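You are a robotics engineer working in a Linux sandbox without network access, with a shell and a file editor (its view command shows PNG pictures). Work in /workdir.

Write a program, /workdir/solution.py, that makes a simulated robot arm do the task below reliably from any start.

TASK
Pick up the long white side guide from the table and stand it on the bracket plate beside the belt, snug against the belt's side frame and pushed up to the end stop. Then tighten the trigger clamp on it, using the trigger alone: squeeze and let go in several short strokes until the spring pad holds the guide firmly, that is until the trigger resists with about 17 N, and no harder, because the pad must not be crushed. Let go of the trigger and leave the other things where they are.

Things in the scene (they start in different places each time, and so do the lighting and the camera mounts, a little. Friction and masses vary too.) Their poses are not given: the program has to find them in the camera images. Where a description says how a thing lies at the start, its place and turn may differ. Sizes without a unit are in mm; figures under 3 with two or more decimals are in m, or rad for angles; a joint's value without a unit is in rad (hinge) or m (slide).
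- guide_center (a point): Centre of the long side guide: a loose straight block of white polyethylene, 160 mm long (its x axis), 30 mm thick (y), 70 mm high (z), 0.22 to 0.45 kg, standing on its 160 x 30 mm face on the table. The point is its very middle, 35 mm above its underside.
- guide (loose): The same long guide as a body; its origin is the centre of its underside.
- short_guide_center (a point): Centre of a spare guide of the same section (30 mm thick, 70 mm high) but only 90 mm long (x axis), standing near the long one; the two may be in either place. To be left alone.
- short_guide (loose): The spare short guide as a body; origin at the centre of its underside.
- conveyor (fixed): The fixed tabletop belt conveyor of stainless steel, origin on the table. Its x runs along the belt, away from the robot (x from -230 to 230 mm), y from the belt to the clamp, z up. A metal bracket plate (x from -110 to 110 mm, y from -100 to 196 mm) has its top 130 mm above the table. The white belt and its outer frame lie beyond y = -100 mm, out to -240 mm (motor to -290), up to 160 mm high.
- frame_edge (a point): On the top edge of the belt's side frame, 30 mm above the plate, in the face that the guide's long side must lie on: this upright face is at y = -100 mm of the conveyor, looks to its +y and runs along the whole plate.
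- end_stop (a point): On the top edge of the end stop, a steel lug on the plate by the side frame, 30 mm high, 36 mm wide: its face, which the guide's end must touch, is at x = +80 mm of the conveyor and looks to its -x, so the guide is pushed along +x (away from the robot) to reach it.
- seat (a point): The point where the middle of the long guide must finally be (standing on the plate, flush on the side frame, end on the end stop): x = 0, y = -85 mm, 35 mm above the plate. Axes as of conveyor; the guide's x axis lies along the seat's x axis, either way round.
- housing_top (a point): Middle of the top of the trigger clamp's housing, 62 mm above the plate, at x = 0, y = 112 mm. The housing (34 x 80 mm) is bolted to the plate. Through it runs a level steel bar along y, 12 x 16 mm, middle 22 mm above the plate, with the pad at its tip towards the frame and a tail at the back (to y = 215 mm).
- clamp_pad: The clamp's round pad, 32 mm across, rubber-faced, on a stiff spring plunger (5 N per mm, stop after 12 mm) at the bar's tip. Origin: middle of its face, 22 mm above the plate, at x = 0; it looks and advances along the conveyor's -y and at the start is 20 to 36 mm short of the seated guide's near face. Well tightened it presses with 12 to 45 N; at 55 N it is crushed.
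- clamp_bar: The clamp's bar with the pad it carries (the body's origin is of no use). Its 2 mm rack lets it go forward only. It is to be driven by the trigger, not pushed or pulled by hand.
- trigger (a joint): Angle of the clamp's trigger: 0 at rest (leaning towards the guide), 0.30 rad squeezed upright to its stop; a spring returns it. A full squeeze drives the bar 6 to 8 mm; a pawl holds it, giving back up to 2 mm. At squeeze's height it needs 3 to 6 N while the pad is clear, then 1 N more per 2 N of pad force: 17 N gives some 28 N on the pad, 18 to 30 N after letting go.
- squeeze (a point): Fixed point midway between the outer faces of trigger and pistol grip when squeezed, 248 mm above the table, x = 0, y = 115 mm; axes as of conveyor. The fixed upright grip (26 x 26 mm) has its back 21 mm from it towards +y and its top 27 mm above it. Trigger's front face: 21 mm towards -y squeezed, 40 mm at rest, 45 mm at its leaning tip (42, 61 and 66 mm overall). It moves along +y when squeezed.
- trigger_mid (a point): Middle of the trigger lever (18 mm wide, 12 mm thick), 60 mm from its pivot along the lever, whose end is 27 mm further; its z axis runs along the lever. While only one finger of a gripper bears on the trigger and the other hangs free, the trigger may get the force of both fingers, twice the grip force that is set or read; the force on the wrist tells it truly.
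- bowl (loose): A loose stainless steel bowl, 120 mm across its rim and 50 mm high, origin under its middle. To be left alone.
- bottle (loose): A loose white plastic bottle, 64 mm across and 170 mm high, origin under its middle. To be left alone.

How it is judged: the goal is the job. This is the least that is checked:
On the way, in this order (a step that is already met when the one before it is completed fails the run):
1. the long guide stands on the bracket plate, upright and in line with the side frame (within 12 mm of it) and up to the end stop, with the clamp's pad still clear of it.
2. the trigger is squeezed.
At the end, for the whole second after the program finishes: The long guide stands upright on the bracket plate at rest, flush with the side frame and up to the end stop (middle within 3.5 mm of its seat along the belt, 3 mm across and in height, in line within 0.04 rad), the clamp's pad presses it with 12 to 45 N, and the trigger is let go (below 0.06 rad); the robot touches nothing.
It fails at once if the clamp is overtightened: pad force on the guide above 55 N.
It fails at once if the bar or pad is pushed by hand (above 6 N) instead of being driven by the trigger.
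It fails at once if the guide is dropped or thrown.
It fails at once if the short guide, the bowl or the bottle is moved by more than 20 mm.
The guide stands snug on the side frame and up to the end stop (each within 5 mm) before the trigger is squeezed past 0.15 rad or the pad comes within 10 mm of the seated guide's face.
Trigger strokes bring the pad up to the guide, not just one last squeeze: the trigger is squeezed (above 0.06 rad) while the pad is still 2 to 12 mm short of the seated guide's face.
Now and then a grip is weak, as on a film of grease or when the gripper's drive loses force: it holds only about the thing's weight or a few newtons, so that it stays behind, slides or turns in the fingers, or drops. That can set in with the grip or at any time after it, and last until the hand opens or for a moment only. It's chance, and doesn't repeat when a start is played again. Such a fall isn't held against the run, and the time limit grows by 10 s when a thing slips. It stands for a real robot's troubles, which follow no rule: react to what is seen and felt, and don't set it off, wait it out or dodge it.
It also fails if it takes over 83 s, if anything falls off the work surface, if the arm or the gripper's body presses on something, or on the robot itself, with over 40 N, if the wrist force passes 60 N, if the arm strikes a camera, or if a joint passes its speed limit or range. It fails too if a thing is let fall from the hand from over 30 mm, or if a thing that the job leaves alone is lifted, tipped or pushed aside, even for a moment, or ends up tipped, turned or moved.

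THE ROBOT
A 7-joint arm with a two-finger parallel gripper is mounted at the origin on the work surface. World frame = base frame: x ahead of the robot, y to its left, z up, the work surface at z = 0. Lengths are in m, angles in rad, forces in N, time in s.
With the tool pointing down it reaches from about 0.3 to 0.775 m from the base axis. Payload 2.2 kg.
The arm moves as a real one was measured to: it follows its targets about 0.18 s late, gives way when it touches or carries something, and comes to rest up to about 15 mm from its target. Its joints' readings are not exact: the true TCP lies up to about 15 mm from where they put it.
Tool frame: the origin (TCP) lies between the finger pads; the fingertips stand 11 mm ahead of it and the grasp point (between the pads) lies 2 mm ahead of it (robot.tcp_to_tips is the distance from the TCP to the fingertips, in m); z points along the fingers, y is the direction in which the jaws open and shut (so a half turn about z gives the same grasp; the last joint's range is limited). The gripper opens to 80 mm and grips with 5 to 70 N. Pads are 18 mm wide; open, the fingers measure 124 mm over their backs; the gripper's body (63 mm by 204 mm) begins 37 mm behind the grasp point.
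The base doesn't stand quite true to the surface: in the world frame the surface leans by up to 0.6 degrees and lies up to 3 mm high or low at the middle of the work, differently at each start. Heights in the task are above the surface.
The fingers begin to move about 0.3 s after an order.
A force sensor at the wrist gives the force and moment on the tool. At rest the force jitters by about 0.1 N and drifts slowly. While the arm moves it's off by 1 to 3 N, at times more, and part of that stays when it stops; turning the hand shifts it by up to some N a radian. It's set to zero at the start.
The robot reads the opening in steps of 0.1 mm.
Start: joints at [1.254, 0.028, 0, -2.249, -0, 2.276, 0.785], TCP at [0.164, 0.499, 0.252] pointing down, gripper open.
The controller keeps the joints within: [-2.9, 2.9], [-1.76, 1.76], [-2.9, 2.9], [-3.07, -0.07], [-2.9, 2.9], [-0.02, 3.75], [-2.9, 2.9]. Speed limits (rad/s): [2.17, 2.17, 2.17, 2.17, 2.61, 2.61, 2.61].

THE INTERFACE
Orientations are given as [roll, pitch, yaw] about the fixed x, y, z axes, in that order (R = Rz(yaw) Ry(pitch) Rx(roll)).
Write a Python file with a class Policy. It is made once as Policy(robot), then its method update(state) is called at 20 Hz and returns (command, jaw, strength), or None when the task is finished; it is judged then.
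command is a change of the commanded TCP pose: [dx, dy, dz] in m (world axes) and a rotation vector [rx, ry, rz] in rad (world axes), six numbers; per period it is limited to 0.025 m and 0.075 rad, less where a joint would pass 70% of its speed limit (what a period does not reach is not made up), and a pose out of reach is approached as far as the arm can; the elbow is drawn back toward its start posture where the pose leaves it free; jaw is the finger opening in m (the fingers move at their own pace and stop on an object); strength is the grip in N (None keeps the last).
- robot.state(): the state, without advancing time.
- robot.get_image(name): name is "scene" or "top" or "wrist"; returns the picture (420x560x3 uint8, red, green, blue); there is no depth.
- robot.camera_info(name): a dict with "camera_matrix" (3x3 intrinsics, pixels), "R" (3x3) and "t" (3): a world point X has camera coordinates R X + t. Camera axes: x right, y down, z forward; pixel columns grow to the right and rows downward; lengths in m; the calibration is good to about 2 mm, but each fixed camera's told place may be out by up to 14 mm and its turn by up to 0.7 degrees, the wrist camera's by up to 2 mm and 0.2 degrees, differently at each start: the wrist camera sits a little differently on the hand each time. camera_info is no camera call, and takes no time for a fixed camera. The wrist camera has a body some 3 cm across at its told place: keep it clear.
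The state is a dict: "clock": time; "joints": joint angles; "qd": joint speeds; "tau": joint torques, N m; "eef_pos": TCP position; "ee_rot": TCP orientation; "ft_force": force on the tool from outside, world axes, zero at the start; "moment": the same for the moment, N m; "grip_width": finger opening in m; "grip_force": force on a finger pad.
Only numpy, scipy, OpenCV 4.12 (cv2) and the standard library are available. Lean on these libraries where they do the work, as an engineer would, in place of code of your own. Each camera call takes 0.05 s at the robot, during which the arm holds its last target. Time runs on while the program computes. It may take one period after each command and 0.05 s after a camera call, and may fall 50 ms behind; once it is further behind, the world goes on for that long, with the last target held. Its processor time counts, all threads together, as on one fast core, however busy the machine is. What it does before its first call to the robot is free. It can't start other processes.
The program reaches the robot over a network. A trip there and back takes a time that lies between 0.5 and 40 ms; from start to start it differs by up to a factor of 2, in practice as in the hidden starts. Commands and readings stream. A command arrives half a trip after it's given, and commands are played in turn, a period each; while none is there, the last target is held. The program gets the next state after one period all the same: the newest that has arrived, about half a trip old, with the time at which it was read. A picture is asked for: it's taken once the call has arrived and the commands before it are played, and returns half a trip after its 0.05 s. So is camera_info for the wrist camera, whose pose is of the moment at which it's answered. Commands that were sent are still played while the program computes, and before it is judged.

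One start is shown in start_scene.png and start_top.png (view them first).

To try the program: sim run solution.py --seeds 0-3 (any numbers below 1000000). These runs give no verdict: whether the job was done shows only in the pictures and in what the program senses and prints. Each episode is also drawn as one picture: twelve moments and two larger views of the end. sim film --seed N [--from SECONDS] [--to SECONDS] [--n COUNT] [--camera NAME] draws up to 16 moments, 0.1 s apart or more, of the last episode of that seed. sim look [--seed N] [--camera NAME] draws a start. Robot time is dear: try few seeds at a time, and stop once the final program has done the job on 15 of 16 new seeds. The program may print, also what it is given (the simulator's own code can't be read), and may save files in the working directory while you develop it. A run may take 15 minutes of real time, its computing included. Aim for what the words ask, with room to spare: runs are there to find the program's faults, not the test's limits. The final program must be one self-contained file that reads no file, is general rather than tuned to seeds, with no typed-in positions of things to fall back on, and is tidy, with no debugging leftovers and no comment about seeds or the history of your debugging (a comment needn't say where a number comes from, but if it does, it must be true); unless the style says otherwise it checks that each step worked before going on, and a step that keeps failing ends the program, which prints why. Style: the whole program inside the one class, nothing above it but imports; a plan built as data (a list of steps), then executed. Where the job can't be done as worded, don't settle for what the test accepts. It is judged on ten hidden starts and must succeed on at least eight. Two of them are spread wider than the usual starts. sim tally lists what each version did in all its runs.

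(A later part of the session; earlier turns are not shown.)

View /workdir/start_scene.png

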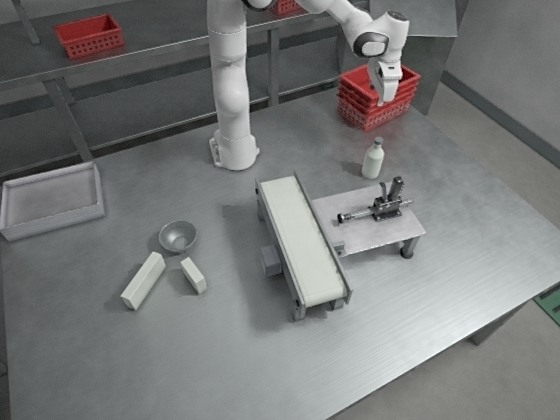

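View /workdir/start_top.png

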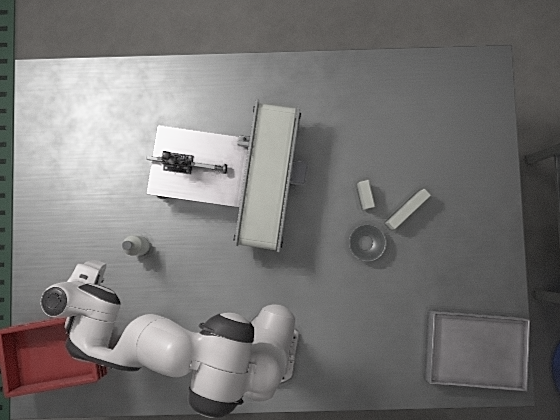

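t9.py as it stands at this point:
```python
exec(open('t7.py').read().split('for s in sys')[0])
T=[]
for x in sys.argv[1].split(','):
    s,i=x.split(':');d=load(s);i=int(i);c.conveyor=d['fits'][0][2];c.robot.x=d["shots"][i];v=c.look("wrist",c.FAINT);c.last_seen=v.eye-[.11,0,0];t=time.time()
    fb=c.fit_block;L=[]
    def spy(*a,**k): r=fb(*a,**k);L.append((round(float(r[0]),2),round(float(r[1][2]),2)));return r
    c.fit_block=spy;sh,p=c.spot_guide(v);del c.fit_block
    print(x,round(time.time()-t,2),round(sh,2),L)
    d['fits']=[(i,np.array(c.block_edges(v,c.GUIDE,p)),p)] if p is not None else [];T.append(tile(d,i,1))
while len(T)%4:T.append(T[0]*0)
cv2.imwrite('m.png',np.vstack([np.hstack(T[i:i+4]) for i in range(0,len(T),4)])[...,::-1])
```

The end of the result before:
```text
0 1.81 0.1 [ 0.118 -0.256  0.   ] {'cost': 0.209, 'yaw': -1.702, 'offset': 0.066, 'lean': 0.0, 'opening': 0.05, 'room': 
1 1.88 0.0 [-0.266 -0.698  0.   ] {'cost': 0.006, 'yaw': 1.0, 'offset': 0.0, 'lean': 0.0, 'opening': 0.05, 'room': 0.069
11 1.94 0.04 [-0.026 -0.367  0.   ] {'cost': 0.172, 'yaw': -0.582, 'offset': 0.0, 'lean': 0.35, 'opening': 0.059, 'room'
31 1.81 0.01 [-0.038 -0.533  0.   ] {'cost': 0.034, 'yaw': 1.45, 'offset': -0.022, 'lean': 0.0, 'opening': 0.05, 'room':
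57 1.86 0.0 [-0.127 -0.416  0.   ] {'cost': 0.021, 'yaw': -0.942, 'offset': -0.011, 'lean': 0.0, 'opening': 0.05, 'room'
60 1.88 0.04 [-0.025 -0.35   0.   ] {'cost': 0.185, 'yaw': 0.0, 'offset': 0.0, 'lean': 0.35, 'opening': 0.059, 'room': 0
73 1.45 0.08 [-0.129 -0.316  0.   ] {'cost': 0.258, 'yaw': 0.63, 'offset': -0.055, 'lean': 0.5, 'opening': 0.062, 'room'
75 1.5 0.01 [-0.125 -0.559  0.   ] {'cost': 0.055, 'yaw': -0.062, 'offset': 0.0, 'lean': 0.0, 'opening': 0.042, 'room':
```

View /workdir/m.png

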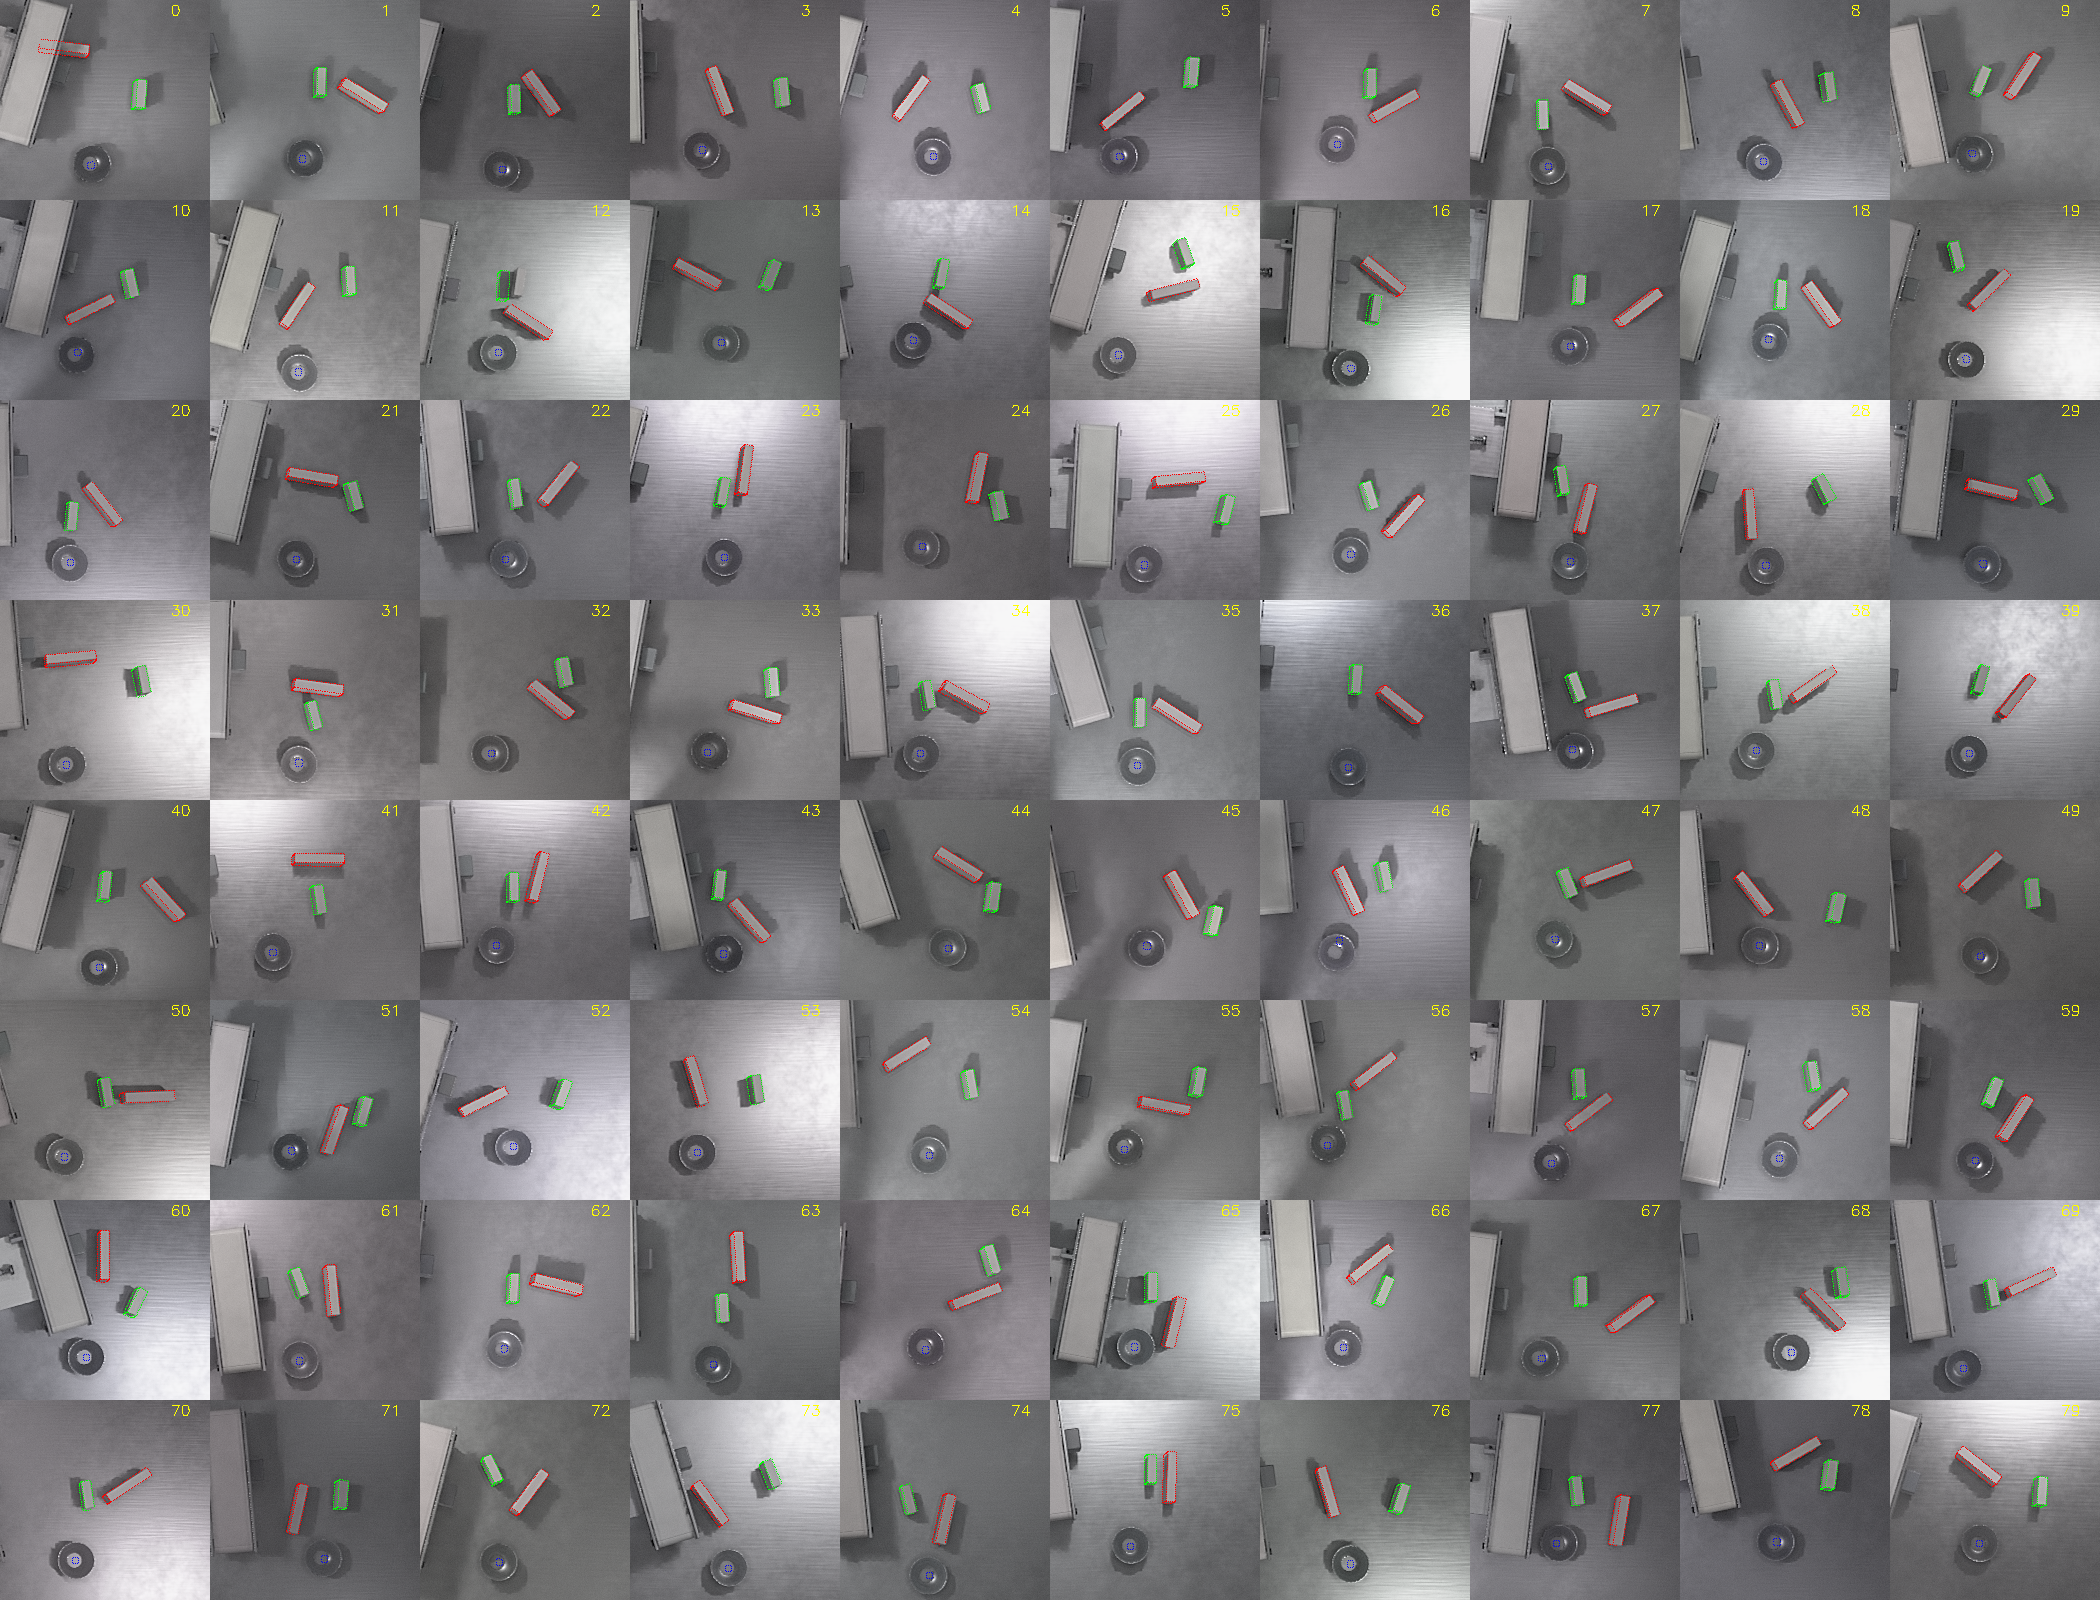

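```bash
cd /workdir && OMP_NUM_THREADS=1 python3 t9.py 122:4,122:6,122:8,123:4,120:4,125:4,125:5,73:5,121:4,124:4,100:2,108:2| cut -c1-17; md5sum solution.py; sim run solution.py --seeds 200-207 | tee final1.txt
```

```text
122:4 0.83 0.83 [
122:6 0.62 1.22 [
122:8 0.75 1.01 [
123:4 0.93 0.97 [
120:4 0.92 1.77 [
125:4 0.68 1.2 [(
125:5 0.63 1.62 [
73:5 0.65 1.91 [(
121:4 0.83 1.63 [
124:4 0.99 1.94 [
100:2 0.93 1.09 [
108:2 1.23 0.95 [
12a27b583454db2b433585770e2319f0  solution.py
seed 200: ran (49.63 s, 1.67 s of it while the program computed)
  peaks (forces smoothed over 0.04 s; joint_speed as a share of its limit): {'wrist_N': 10.79, 'joint_speed': 0.49}
  printed:
    Seated: the guide is -0.6 mm along, 1.2 mm across, 0.003 rad off its seat.
    Tight: the trigger stands against 17.5 N on stroke 6.
    Done at 48.3 s.
seed 201: ran (47.0 s, 1.77 s of it while the program computed)
  peaks (forces smoothed over 0.04 s; joint_speed as a share of its limit): {'wrist_N': 9.58, 'joint_speed': 0.35}
  printed:
    Seated: the guide is -1.0 mm along, -0.8 mm across, 0.005 rad off its seat.
    Tight: the trigger stands against 17.6 N on stroke 6.
    Done at 45.7 s.
seed 202: ran (45.0 s, 1.96 s of it while the program computed)
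  peaks (forces smoothed over 0.04 s; joint_speed as a share of its limit): {'wrist_N': 8.93, 'joint_speed': 0.32}
  printed:
    Seated: the guide is -2.3 mm along, -0.3 mm across, 0.003 rad off its seat.
    Tight: the trigger stands against 17.4 N on stroke 6.
    Done at 43.7 s.
seed 203: ran (54.29 s, 1.76 s of it while the program computed)
  peaks (forces smoothed over 0.04 s; joint_speed as a share of its limit): {'wrist_N': 10.33, 'joint_speed': 0.37}
  printed:
    14.3 s, carry: the grip gave way, so the guide was put back
    Seated: the guide is -1.5 mm along, -1.0 mm across, -0.010 rad off its seat.
    Tight: the trigger stands against 17.5 N on stroke 6.
    Done at 53.0 s.
seed 204: ran (50.21 s, 1.64 s of it while the program computed)
  peaks (forces smoothed over 0.04 s; joint_speed as a share of its limit): {'wrist_N': 10.37, 'joint_speed': 0.34}
  printed:
    Seated: the guide is -1.0 mm along, 1.2 mm across, 0.003 rad off its seat.
    Tight: the trigger stands against 17.3 N on stroke 7.
    Done at 48.9 s.
seed 205: ran (49.63 s, 2.42 s of it while the program computed)
  peaks (forces smoothed over 0.04 s; joint_speed as a share of its limit): {'wrist_N': 12.1, 'joint_speed': 0.47}
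  printed:
    Seated: the guide is -1.7 mm along, 1.6 mm across, -0.026 rad off its seat.
    Tight: the trigger stands against 17.6 N on stroke 6.
    Done at 48.3 s.
seed 206: ran (45.95 s, 1.9 s of it while the program computed)
  peaks (forces smoothed over 0.04 s; joint_speed as a share of its limit): {'wrist_N': 10.27, 'joint_speed': 0.61}
  printed:
    Seated: the guide is -1.3 mm along, 0.1 mm across, 0.003 rad off its seat.
    Tight: the trigger stands against 17.6 N on stroke 5.
    Done at 44.6 s.
seed 207: ran (46.63 s, 1.57 s of it while the program computed)
  peaks (forces smoothed over 0.04 s; joint_speed as a share of its limit): {'wrist_N': 9.83, 'joint_speed': 0.44}
  printed:
    Seated: the guide is -1.1 mm along, -0.3 mm across, -0.003 rad off its seat.
    Tight: the trigger stands against 17.5 N on stroke 5.
    Done at 45.3 s.
seed 200 drawn, picture: /workdir/pics/film_130_200.png
seed 201 drawn, picture: /workdir/pics/film_130_201.png
seed 202 drawn, picture: /workdir/pics/film_130_202.png
seed 203 drawn, picture: /workdir/pics/film_130_203.png
seed 204 drawn, picture: /workdir/pics/film_130_204.png
seed 205 drawn, picture: /workdir/pics/film_130_205.png
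seed 206 drawn, picture: /workdir/pics/film_130_206.png
seed 207 drawn, picture: /workdir/pics/film_130_207.png
8 run
```

View /workdir/pics/film_130_205.png

View /workdir/pics/film_130_203.png

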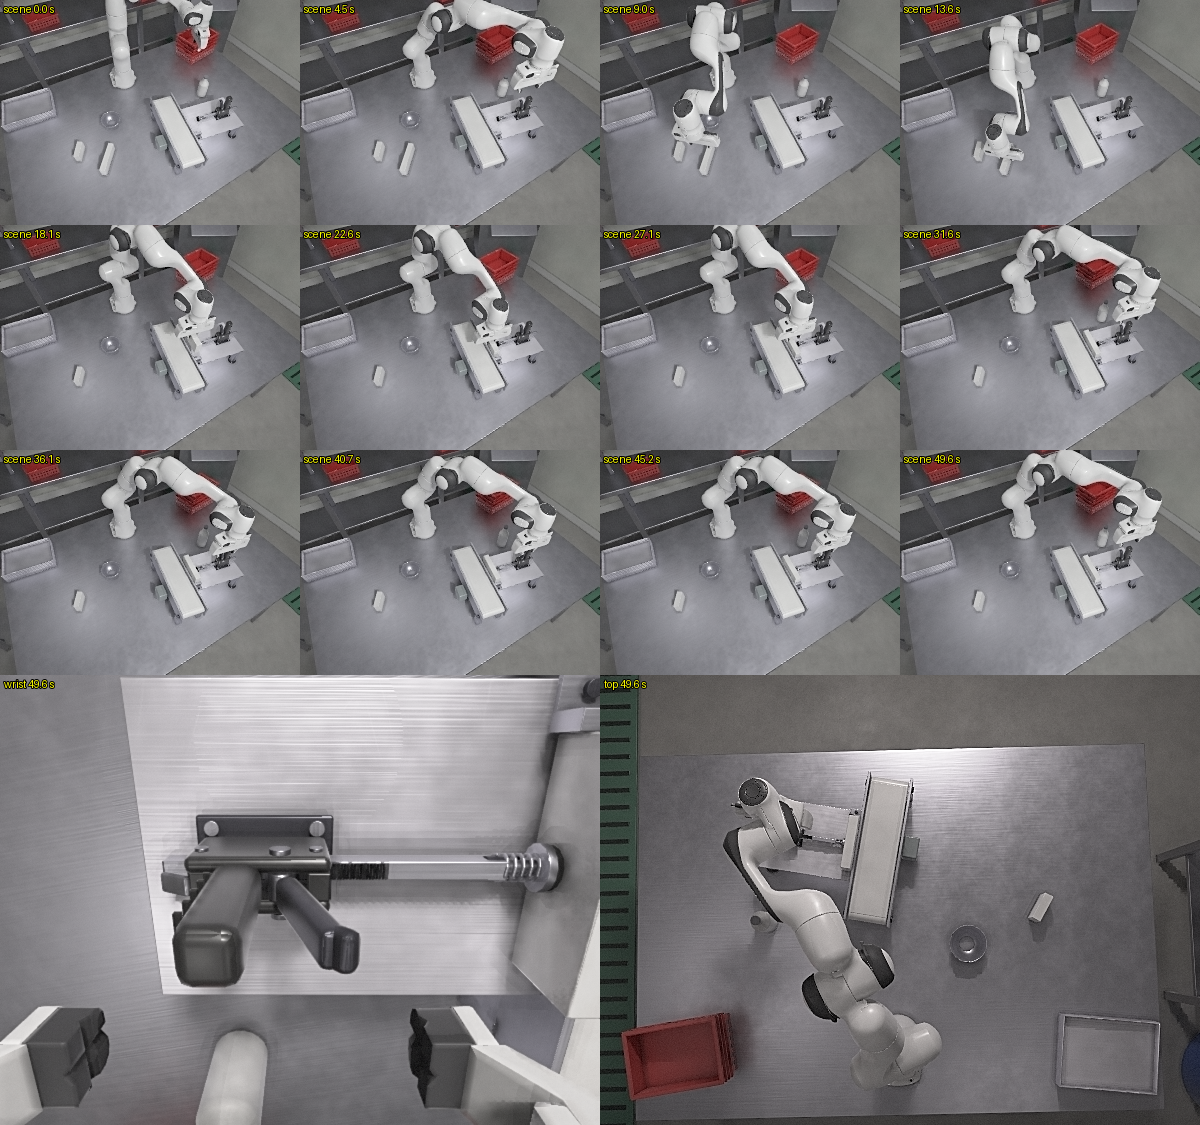

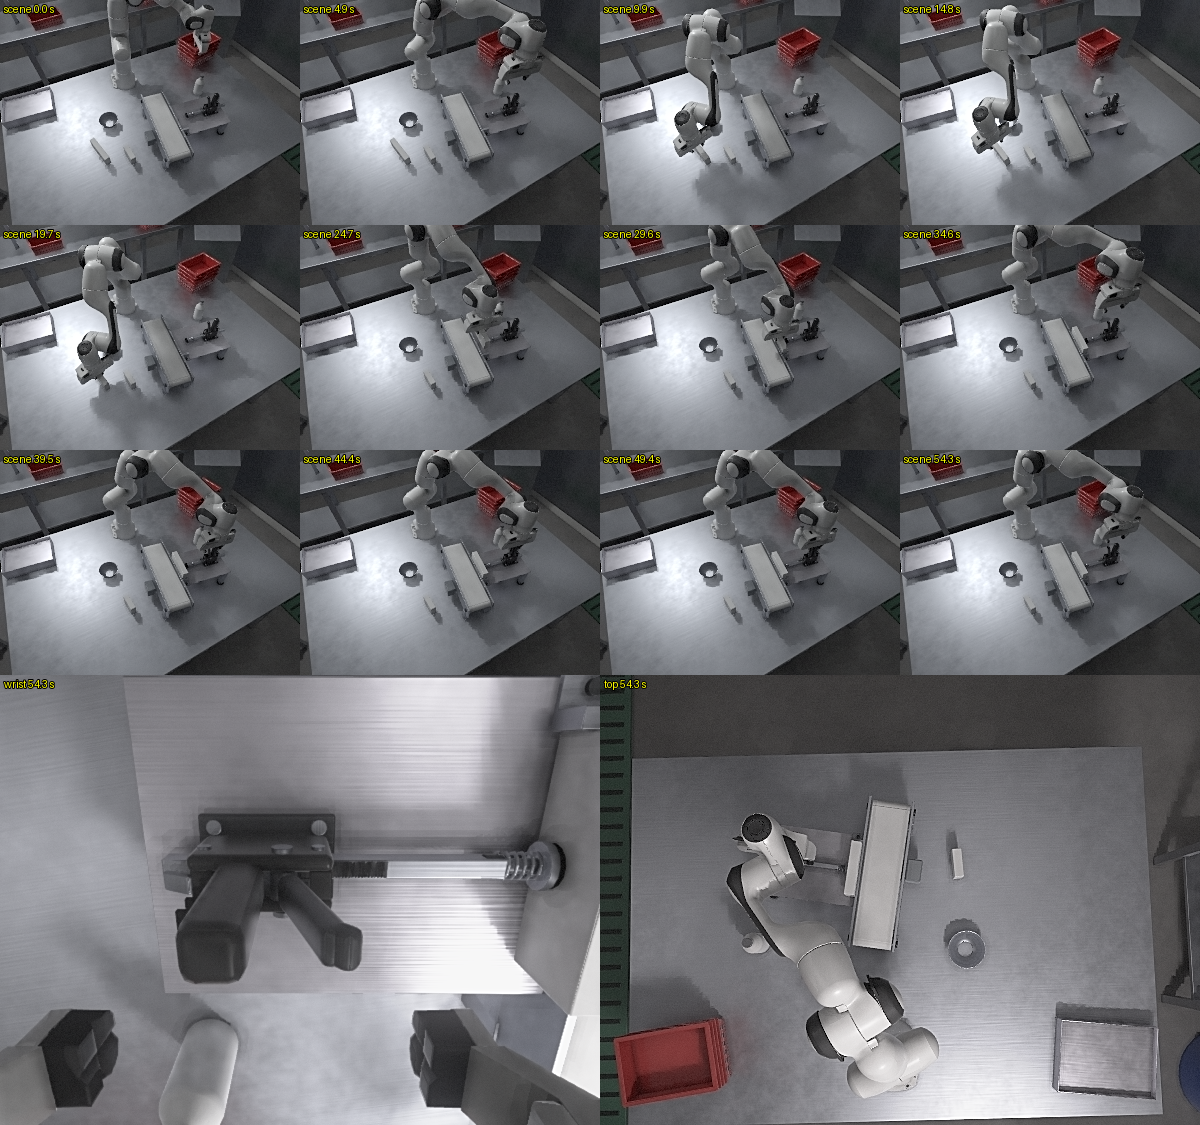

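```bash
cd /workdir && sim run solution.py --seeds 208-215 | tee final2.txt
```

```text
seed 208: ran (46.11 s, 1.6 s of it while the program computed)
  peaks (forces smoothed over 0.04 s; joint_speed as a share of its limit): {'wrist_N': 10.53, 'joint_speed': 0.47}
  printed:
    Seated: the guide is -1.4 mm along, -1.5 mm across, -0.010 rad off its seat.
    Tight: the trigger stands against 17.6 N on stroke 5.
    Done at 44.8 s.
seed 209: ran (47.41 s, 2.04 s of it while the program computed)
  peaks (forces smoothed over 0.04 s; joint_speed as a share of its limit): {'wrist_N': 10.53, 'joint_speed': 0.32}
  printed:
    Seated: the guide is -1.3 mm along, 0.2 mm across, -0.011 rad off its seat.
    Tight: the trigger stands against 17.6 N on stroke 7.
    Done at 46.1 s.
seed 210: ran (44.91 s, 1.57 s of it while the program computed)
  peaks (forces smoothed over 0.04 s; joint_speed as a share of its limit): {'wrist_N': 9.56, 'joint_speed': 0.37}
  printed:
    Seated: the guide is -1.1 mm along, -1.8 mm across, -0.009 rad off its seat.
    Tight: the trigger stands against 17.4 N on stroke 7.
    Done at 43.6 s.
seed 211: ran (45.85 s, 2.05 s of it while the program computed)
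  peaks (forces smoothed over 0.04 s; joint_speed as a share of its limit): {'wrist_N': 9.39, 'joint_speed': 0.32}
  printed:
    Seated: the guide is -1.7 mm along, -1.6 mm across, 0.003 rad off its seat.
    Tight: the trigger stands against 17.3 N on stroke 7.
    Done at 44.5 s.
seed 212: ran (48.88 s, 1.62 s of it while the program computed)
  peaks (forces smoothed over 0.04 s; joint_speed as a share of its limit): {'wrist_N': 9.24, 'joint_speed': 0.31}
  printed:
    Seated: the guide is -1.2 mm along, -1.7 mm across, 0.004 rad off its seat.
    Tight: the trigger stands against 17.4 N on stroke 7.
    Done at 47.6 s.
seed 213: ran (51.58 s, 1.51 s of it while the program computed)
  peaks (forces smoothed over 0.04 s; joint_speed as a share of its limit): {'wrist_N': 10.41, 'joint_speed': 0.58}
  printed:
    Seated: the guide is -1.7 mm along, 1.0 mm across, -0.004 rad off its seat.
    Tight: the trigger stands against 17.5 N on stroke 7.
    Done at 50.3 s.
seed 214: ran (48.15 s, 1.93 s of it while the program computed)
  peaks (forces smoothed over 0.04 s; joint_speed as a share of its limit): {'wrist_N': 9.5, 'joint_speed': 0.65}
  printed:
    Seated: the guide is -1.0 mm along, -1.4 mm across, -0.003 rad off its seat.
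    Tight: the trigger stands against 17.5 N on stroke 6.
    Done at 46.8 s.
seed 215: ran (55.14 s, 3.34 s of it while the program computed)
  peaks (forces smoothed over 0.04 s; joint_speed as a share of its limit): {'wrist_N': 8.85, 'joint_speed': 0.36}
  printed:
    14.5 s, carry: the guide slipped out of the hand
    Seated: the guide is -1.0 mm along, 0.2 mm across, -0.001 rad off its seat.
    Tight: the trigger stands against 17.5 N on stroke 6.
    Done at 53.8 s.
seed 208 drawn, picture: /workdir/pics/film_138_208.png
seed 209 drawn, picture: /workdir/pics/film_138_209.png
seed 210 drawn, picture: /workdir/pics/film_138_210.png
seed 211 drawn, picture: /workdir/pics/film_138_211.png
seed 212 drawn, picture: /workdir/pics/film_138_212.png
seed 213 drawn, picture: /workdir/pics/film_138_213.png
seed 214 drawn, picture: /workdir/pics/film_138_214.png
seed 215 drawn, picture: /workdir/pics/film_138_215.png
8 run
```

```bash
cd /workdir && python3 - <<'E'
import cv2,glob,numpy as np
F=[glob.glob(f'pics/film_*_{s}.png')[0] for s in range(200,216)]
W=[];D=[]
for s,f in zip(range(200,216),F):
    im=cv2.imread(f);w=im[675:1025,300:600].copy();cv2.putText(w,str(s),(5,20),0,.7,(0,0,255),2);W.append(w)
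    a,b=im[0:225,0:300],im[450:675,900:1200]
    d=cv2.resize(np.dstack([cv2.cvtColor(b,6),cv2.cvtColor(b,6),cv2.cvtColor(a,6)])[50:200,40:270],None,fx=2.2,fy=2.2,interpolation=cv2.INTER_CUBIC);cv2.putText(d,str(s),(5,20),0,.7,(0,255,255),2);D.append(d)
cv2.imwrite('m.png',np.vstack([np.hstack(W[i:i+6]+[W[0]*0]*(6-len(W[i:i+6]))) for i in range(0,16,6)]))
cv2.imwrite('m2.png',np.vstack([np.hstack(D[i:i+4]) for i in range(0,16,4)]))
E
md5sum solution.py; sim tally | tail -30; sed -n 1,12p solution.py; grep -niE "seed|debug|todo|open\(" solution.py; wc -l solution.py
```

View /workdir/m.png

View /workdir/m2.png

```text
12a27b583454db2b433585770e2319f0  solution.py
version 1, probe1.py: 3 runs, on seeds 1-3; peak wrist force 1 N, highest fall 0 mm, largest shift of a thing to be left alone 0 mm
version 2, probe2.py: 80 runs, on seeds 0-79; peak wrist force 0 N, highest fall 0 mm, largest shift of a thing to be left alone 0 mm
version 3, probe3.py: 3 runs, on seeds 1,12,18; peak wrist force 1 N, highest fall 0 mm, largest shift of a thing to be left alone 0 mm
version 4, dev.py: 2 runs, on seeds 1,3; peak wrist force 9 N, highest fall 0 mm, largest shift of a thing to be left alone 0 mm
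version 5, dev.py: 4 runs, on seeds 1-2,12,18; peak wrist force 11 N, highest fall 1 mm, largest shift of a thing to be left alone 0 mm
version 6, dev.py: 4 runs, on seeds 0,11,60,73; peak wrist force 27 N, highest fall 86 mm, largest shift of a thing to be left alone 0 mm
version 7, dev.py: 4 runs, on seeds 11,60,73,75; peak wrist force 11 N, highest fall 4 mm, largest shift of a thing to be left alone 0 mm
version 8, dev.py: 12 runs, on seeds 100-111; peak wrist force 11 N, highest fall 1 mm, largest shift of a thing to be left alone 0 mm
version 9, dev.py: 6 runs, on seeds 120-125; peak wrist force 12 N, highest fall 46 mm, largest shift of a thing to be left alone 0 mm
version 10, dev.py: 4 runs, on seeds 120,122-123,125; peak wrist force 18 N, highest fall 151 mm, largest shift of a thing to be left alone 38 mm
version 11, solution.py as it stands: 16 runs, on seeds 200-215; peak wrist force 12 N, highest fall 2 mm, largest shift of a thing to be left alone 0 mm
import itertools
from collections import Counter, deque
from types import SimpleNamespace

import cv2
import numpy as np
from scipy.optimize import least_squares
from scipy.spatial.transform import Rotation


class Policy:
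    """Seats the long guide on the conveyor's plate and tightens the trigger clamp on it.
933 solution.py
```

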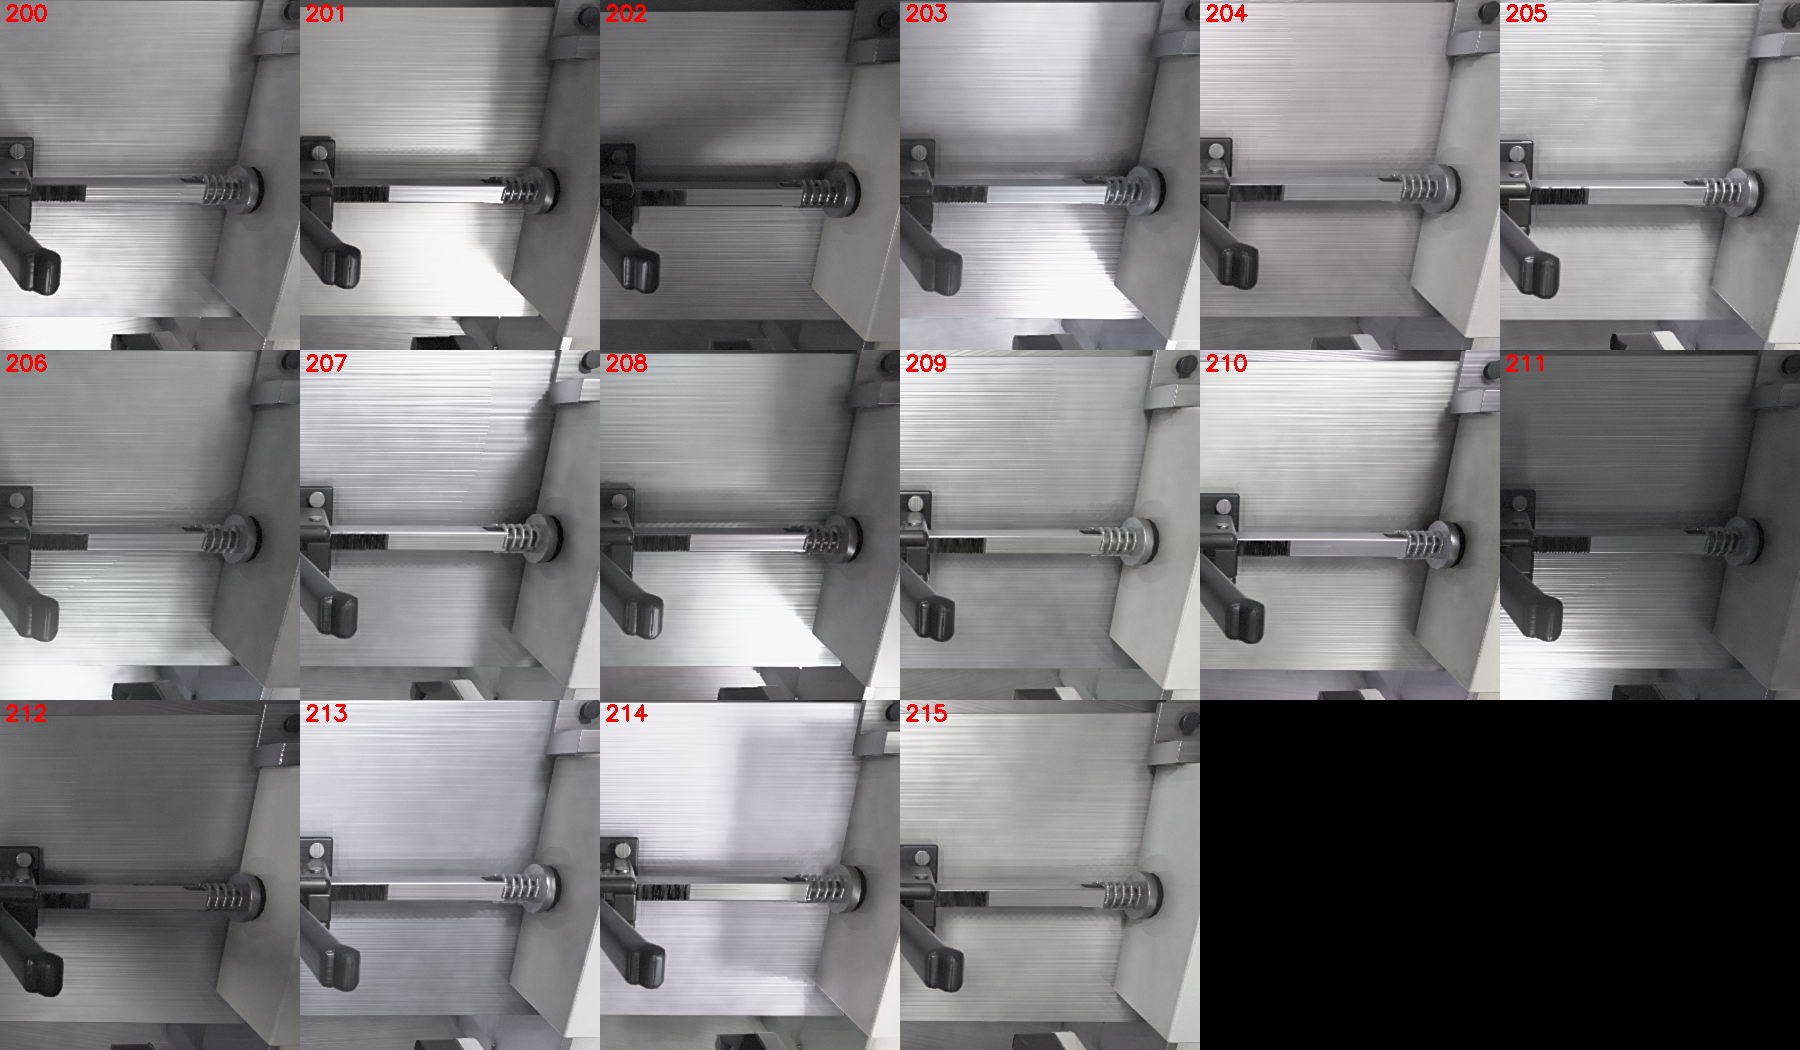

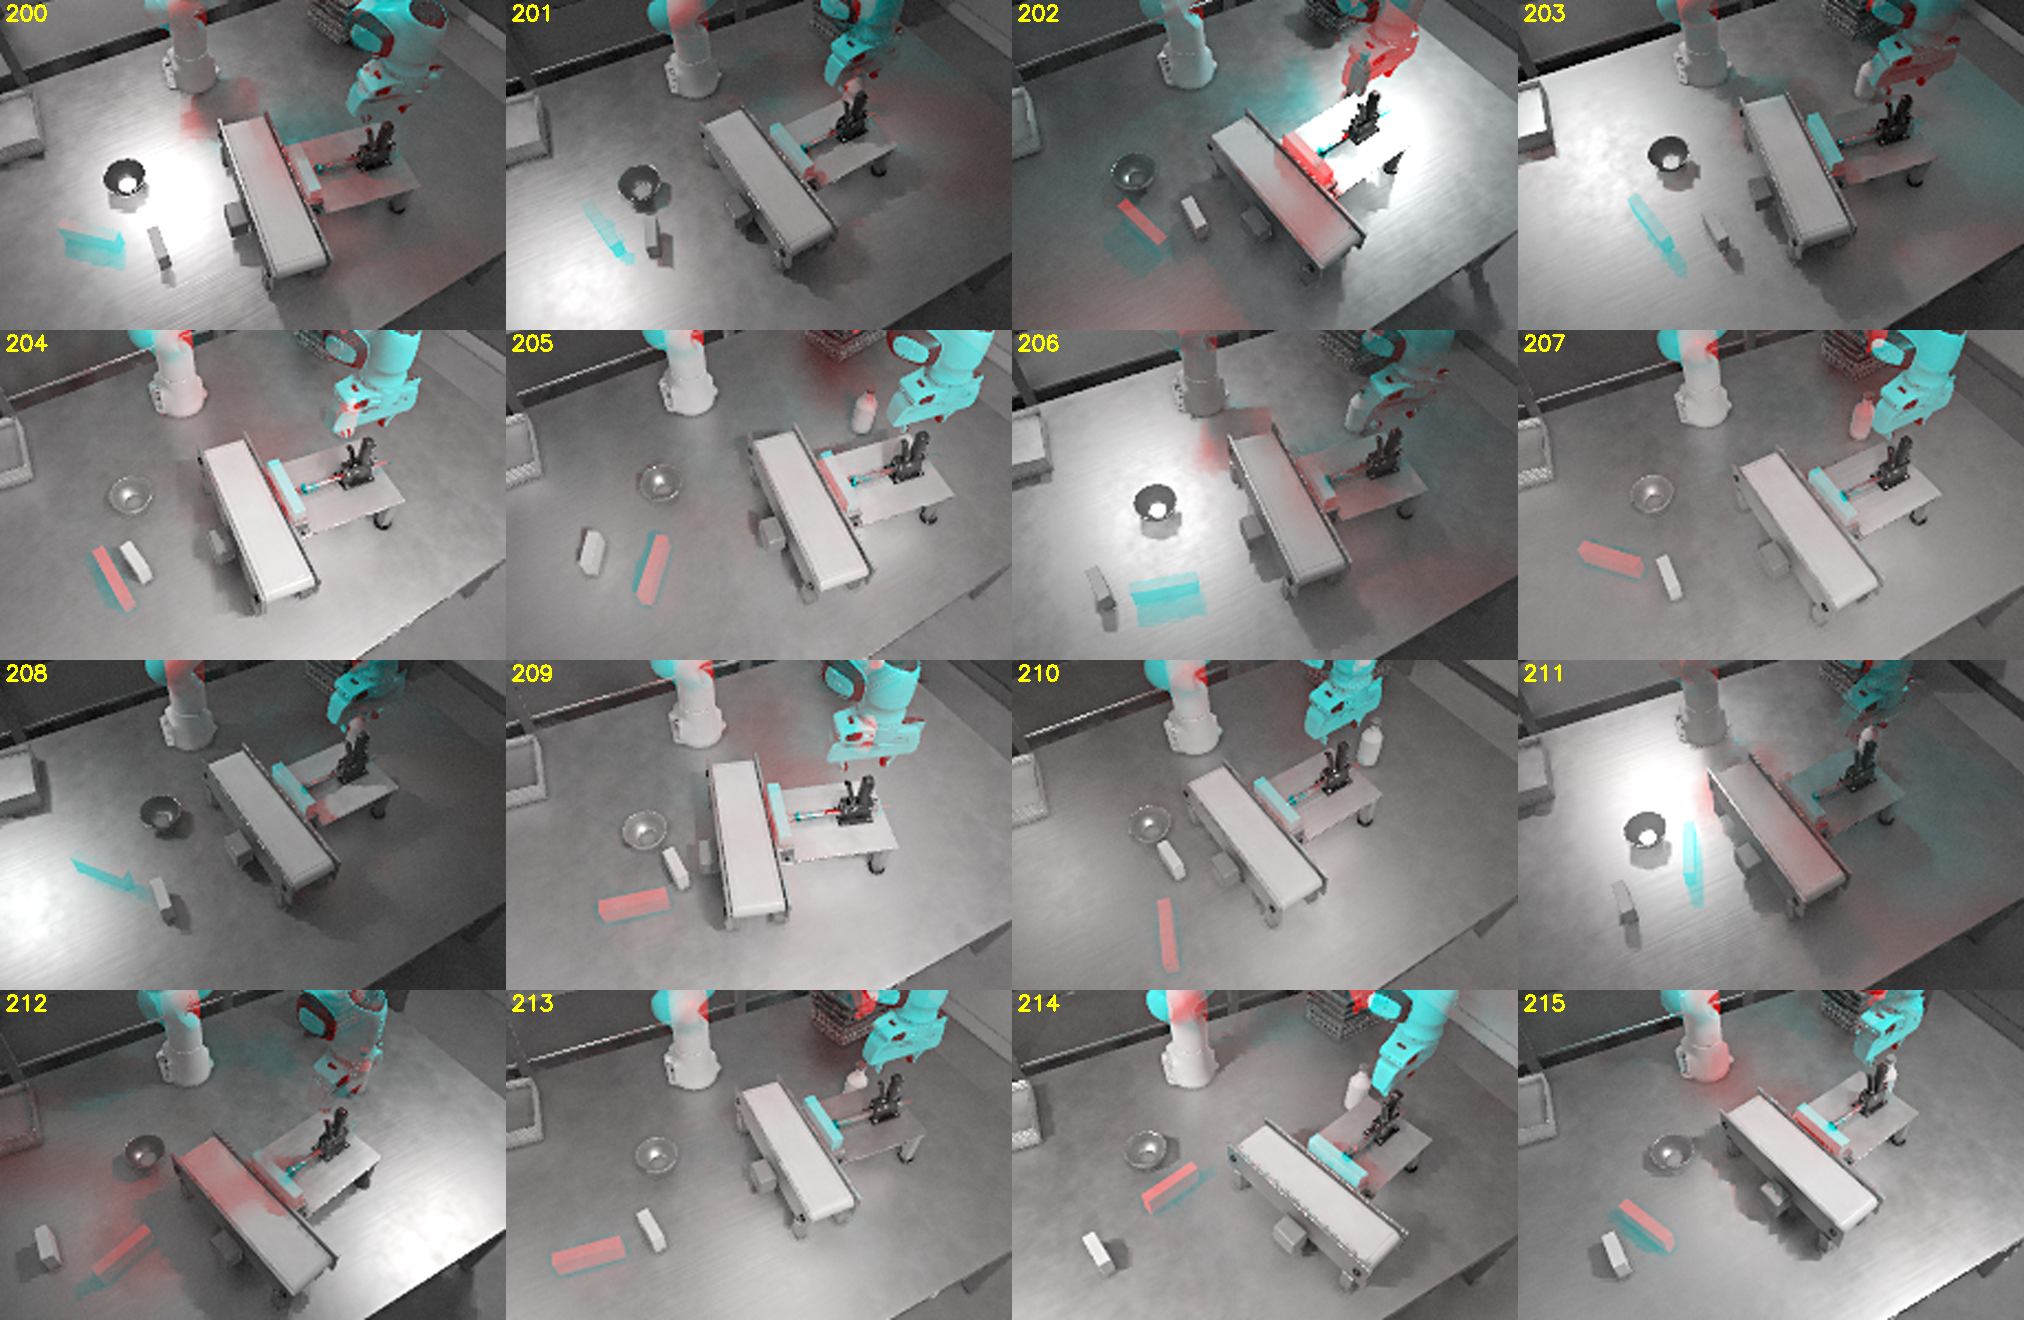

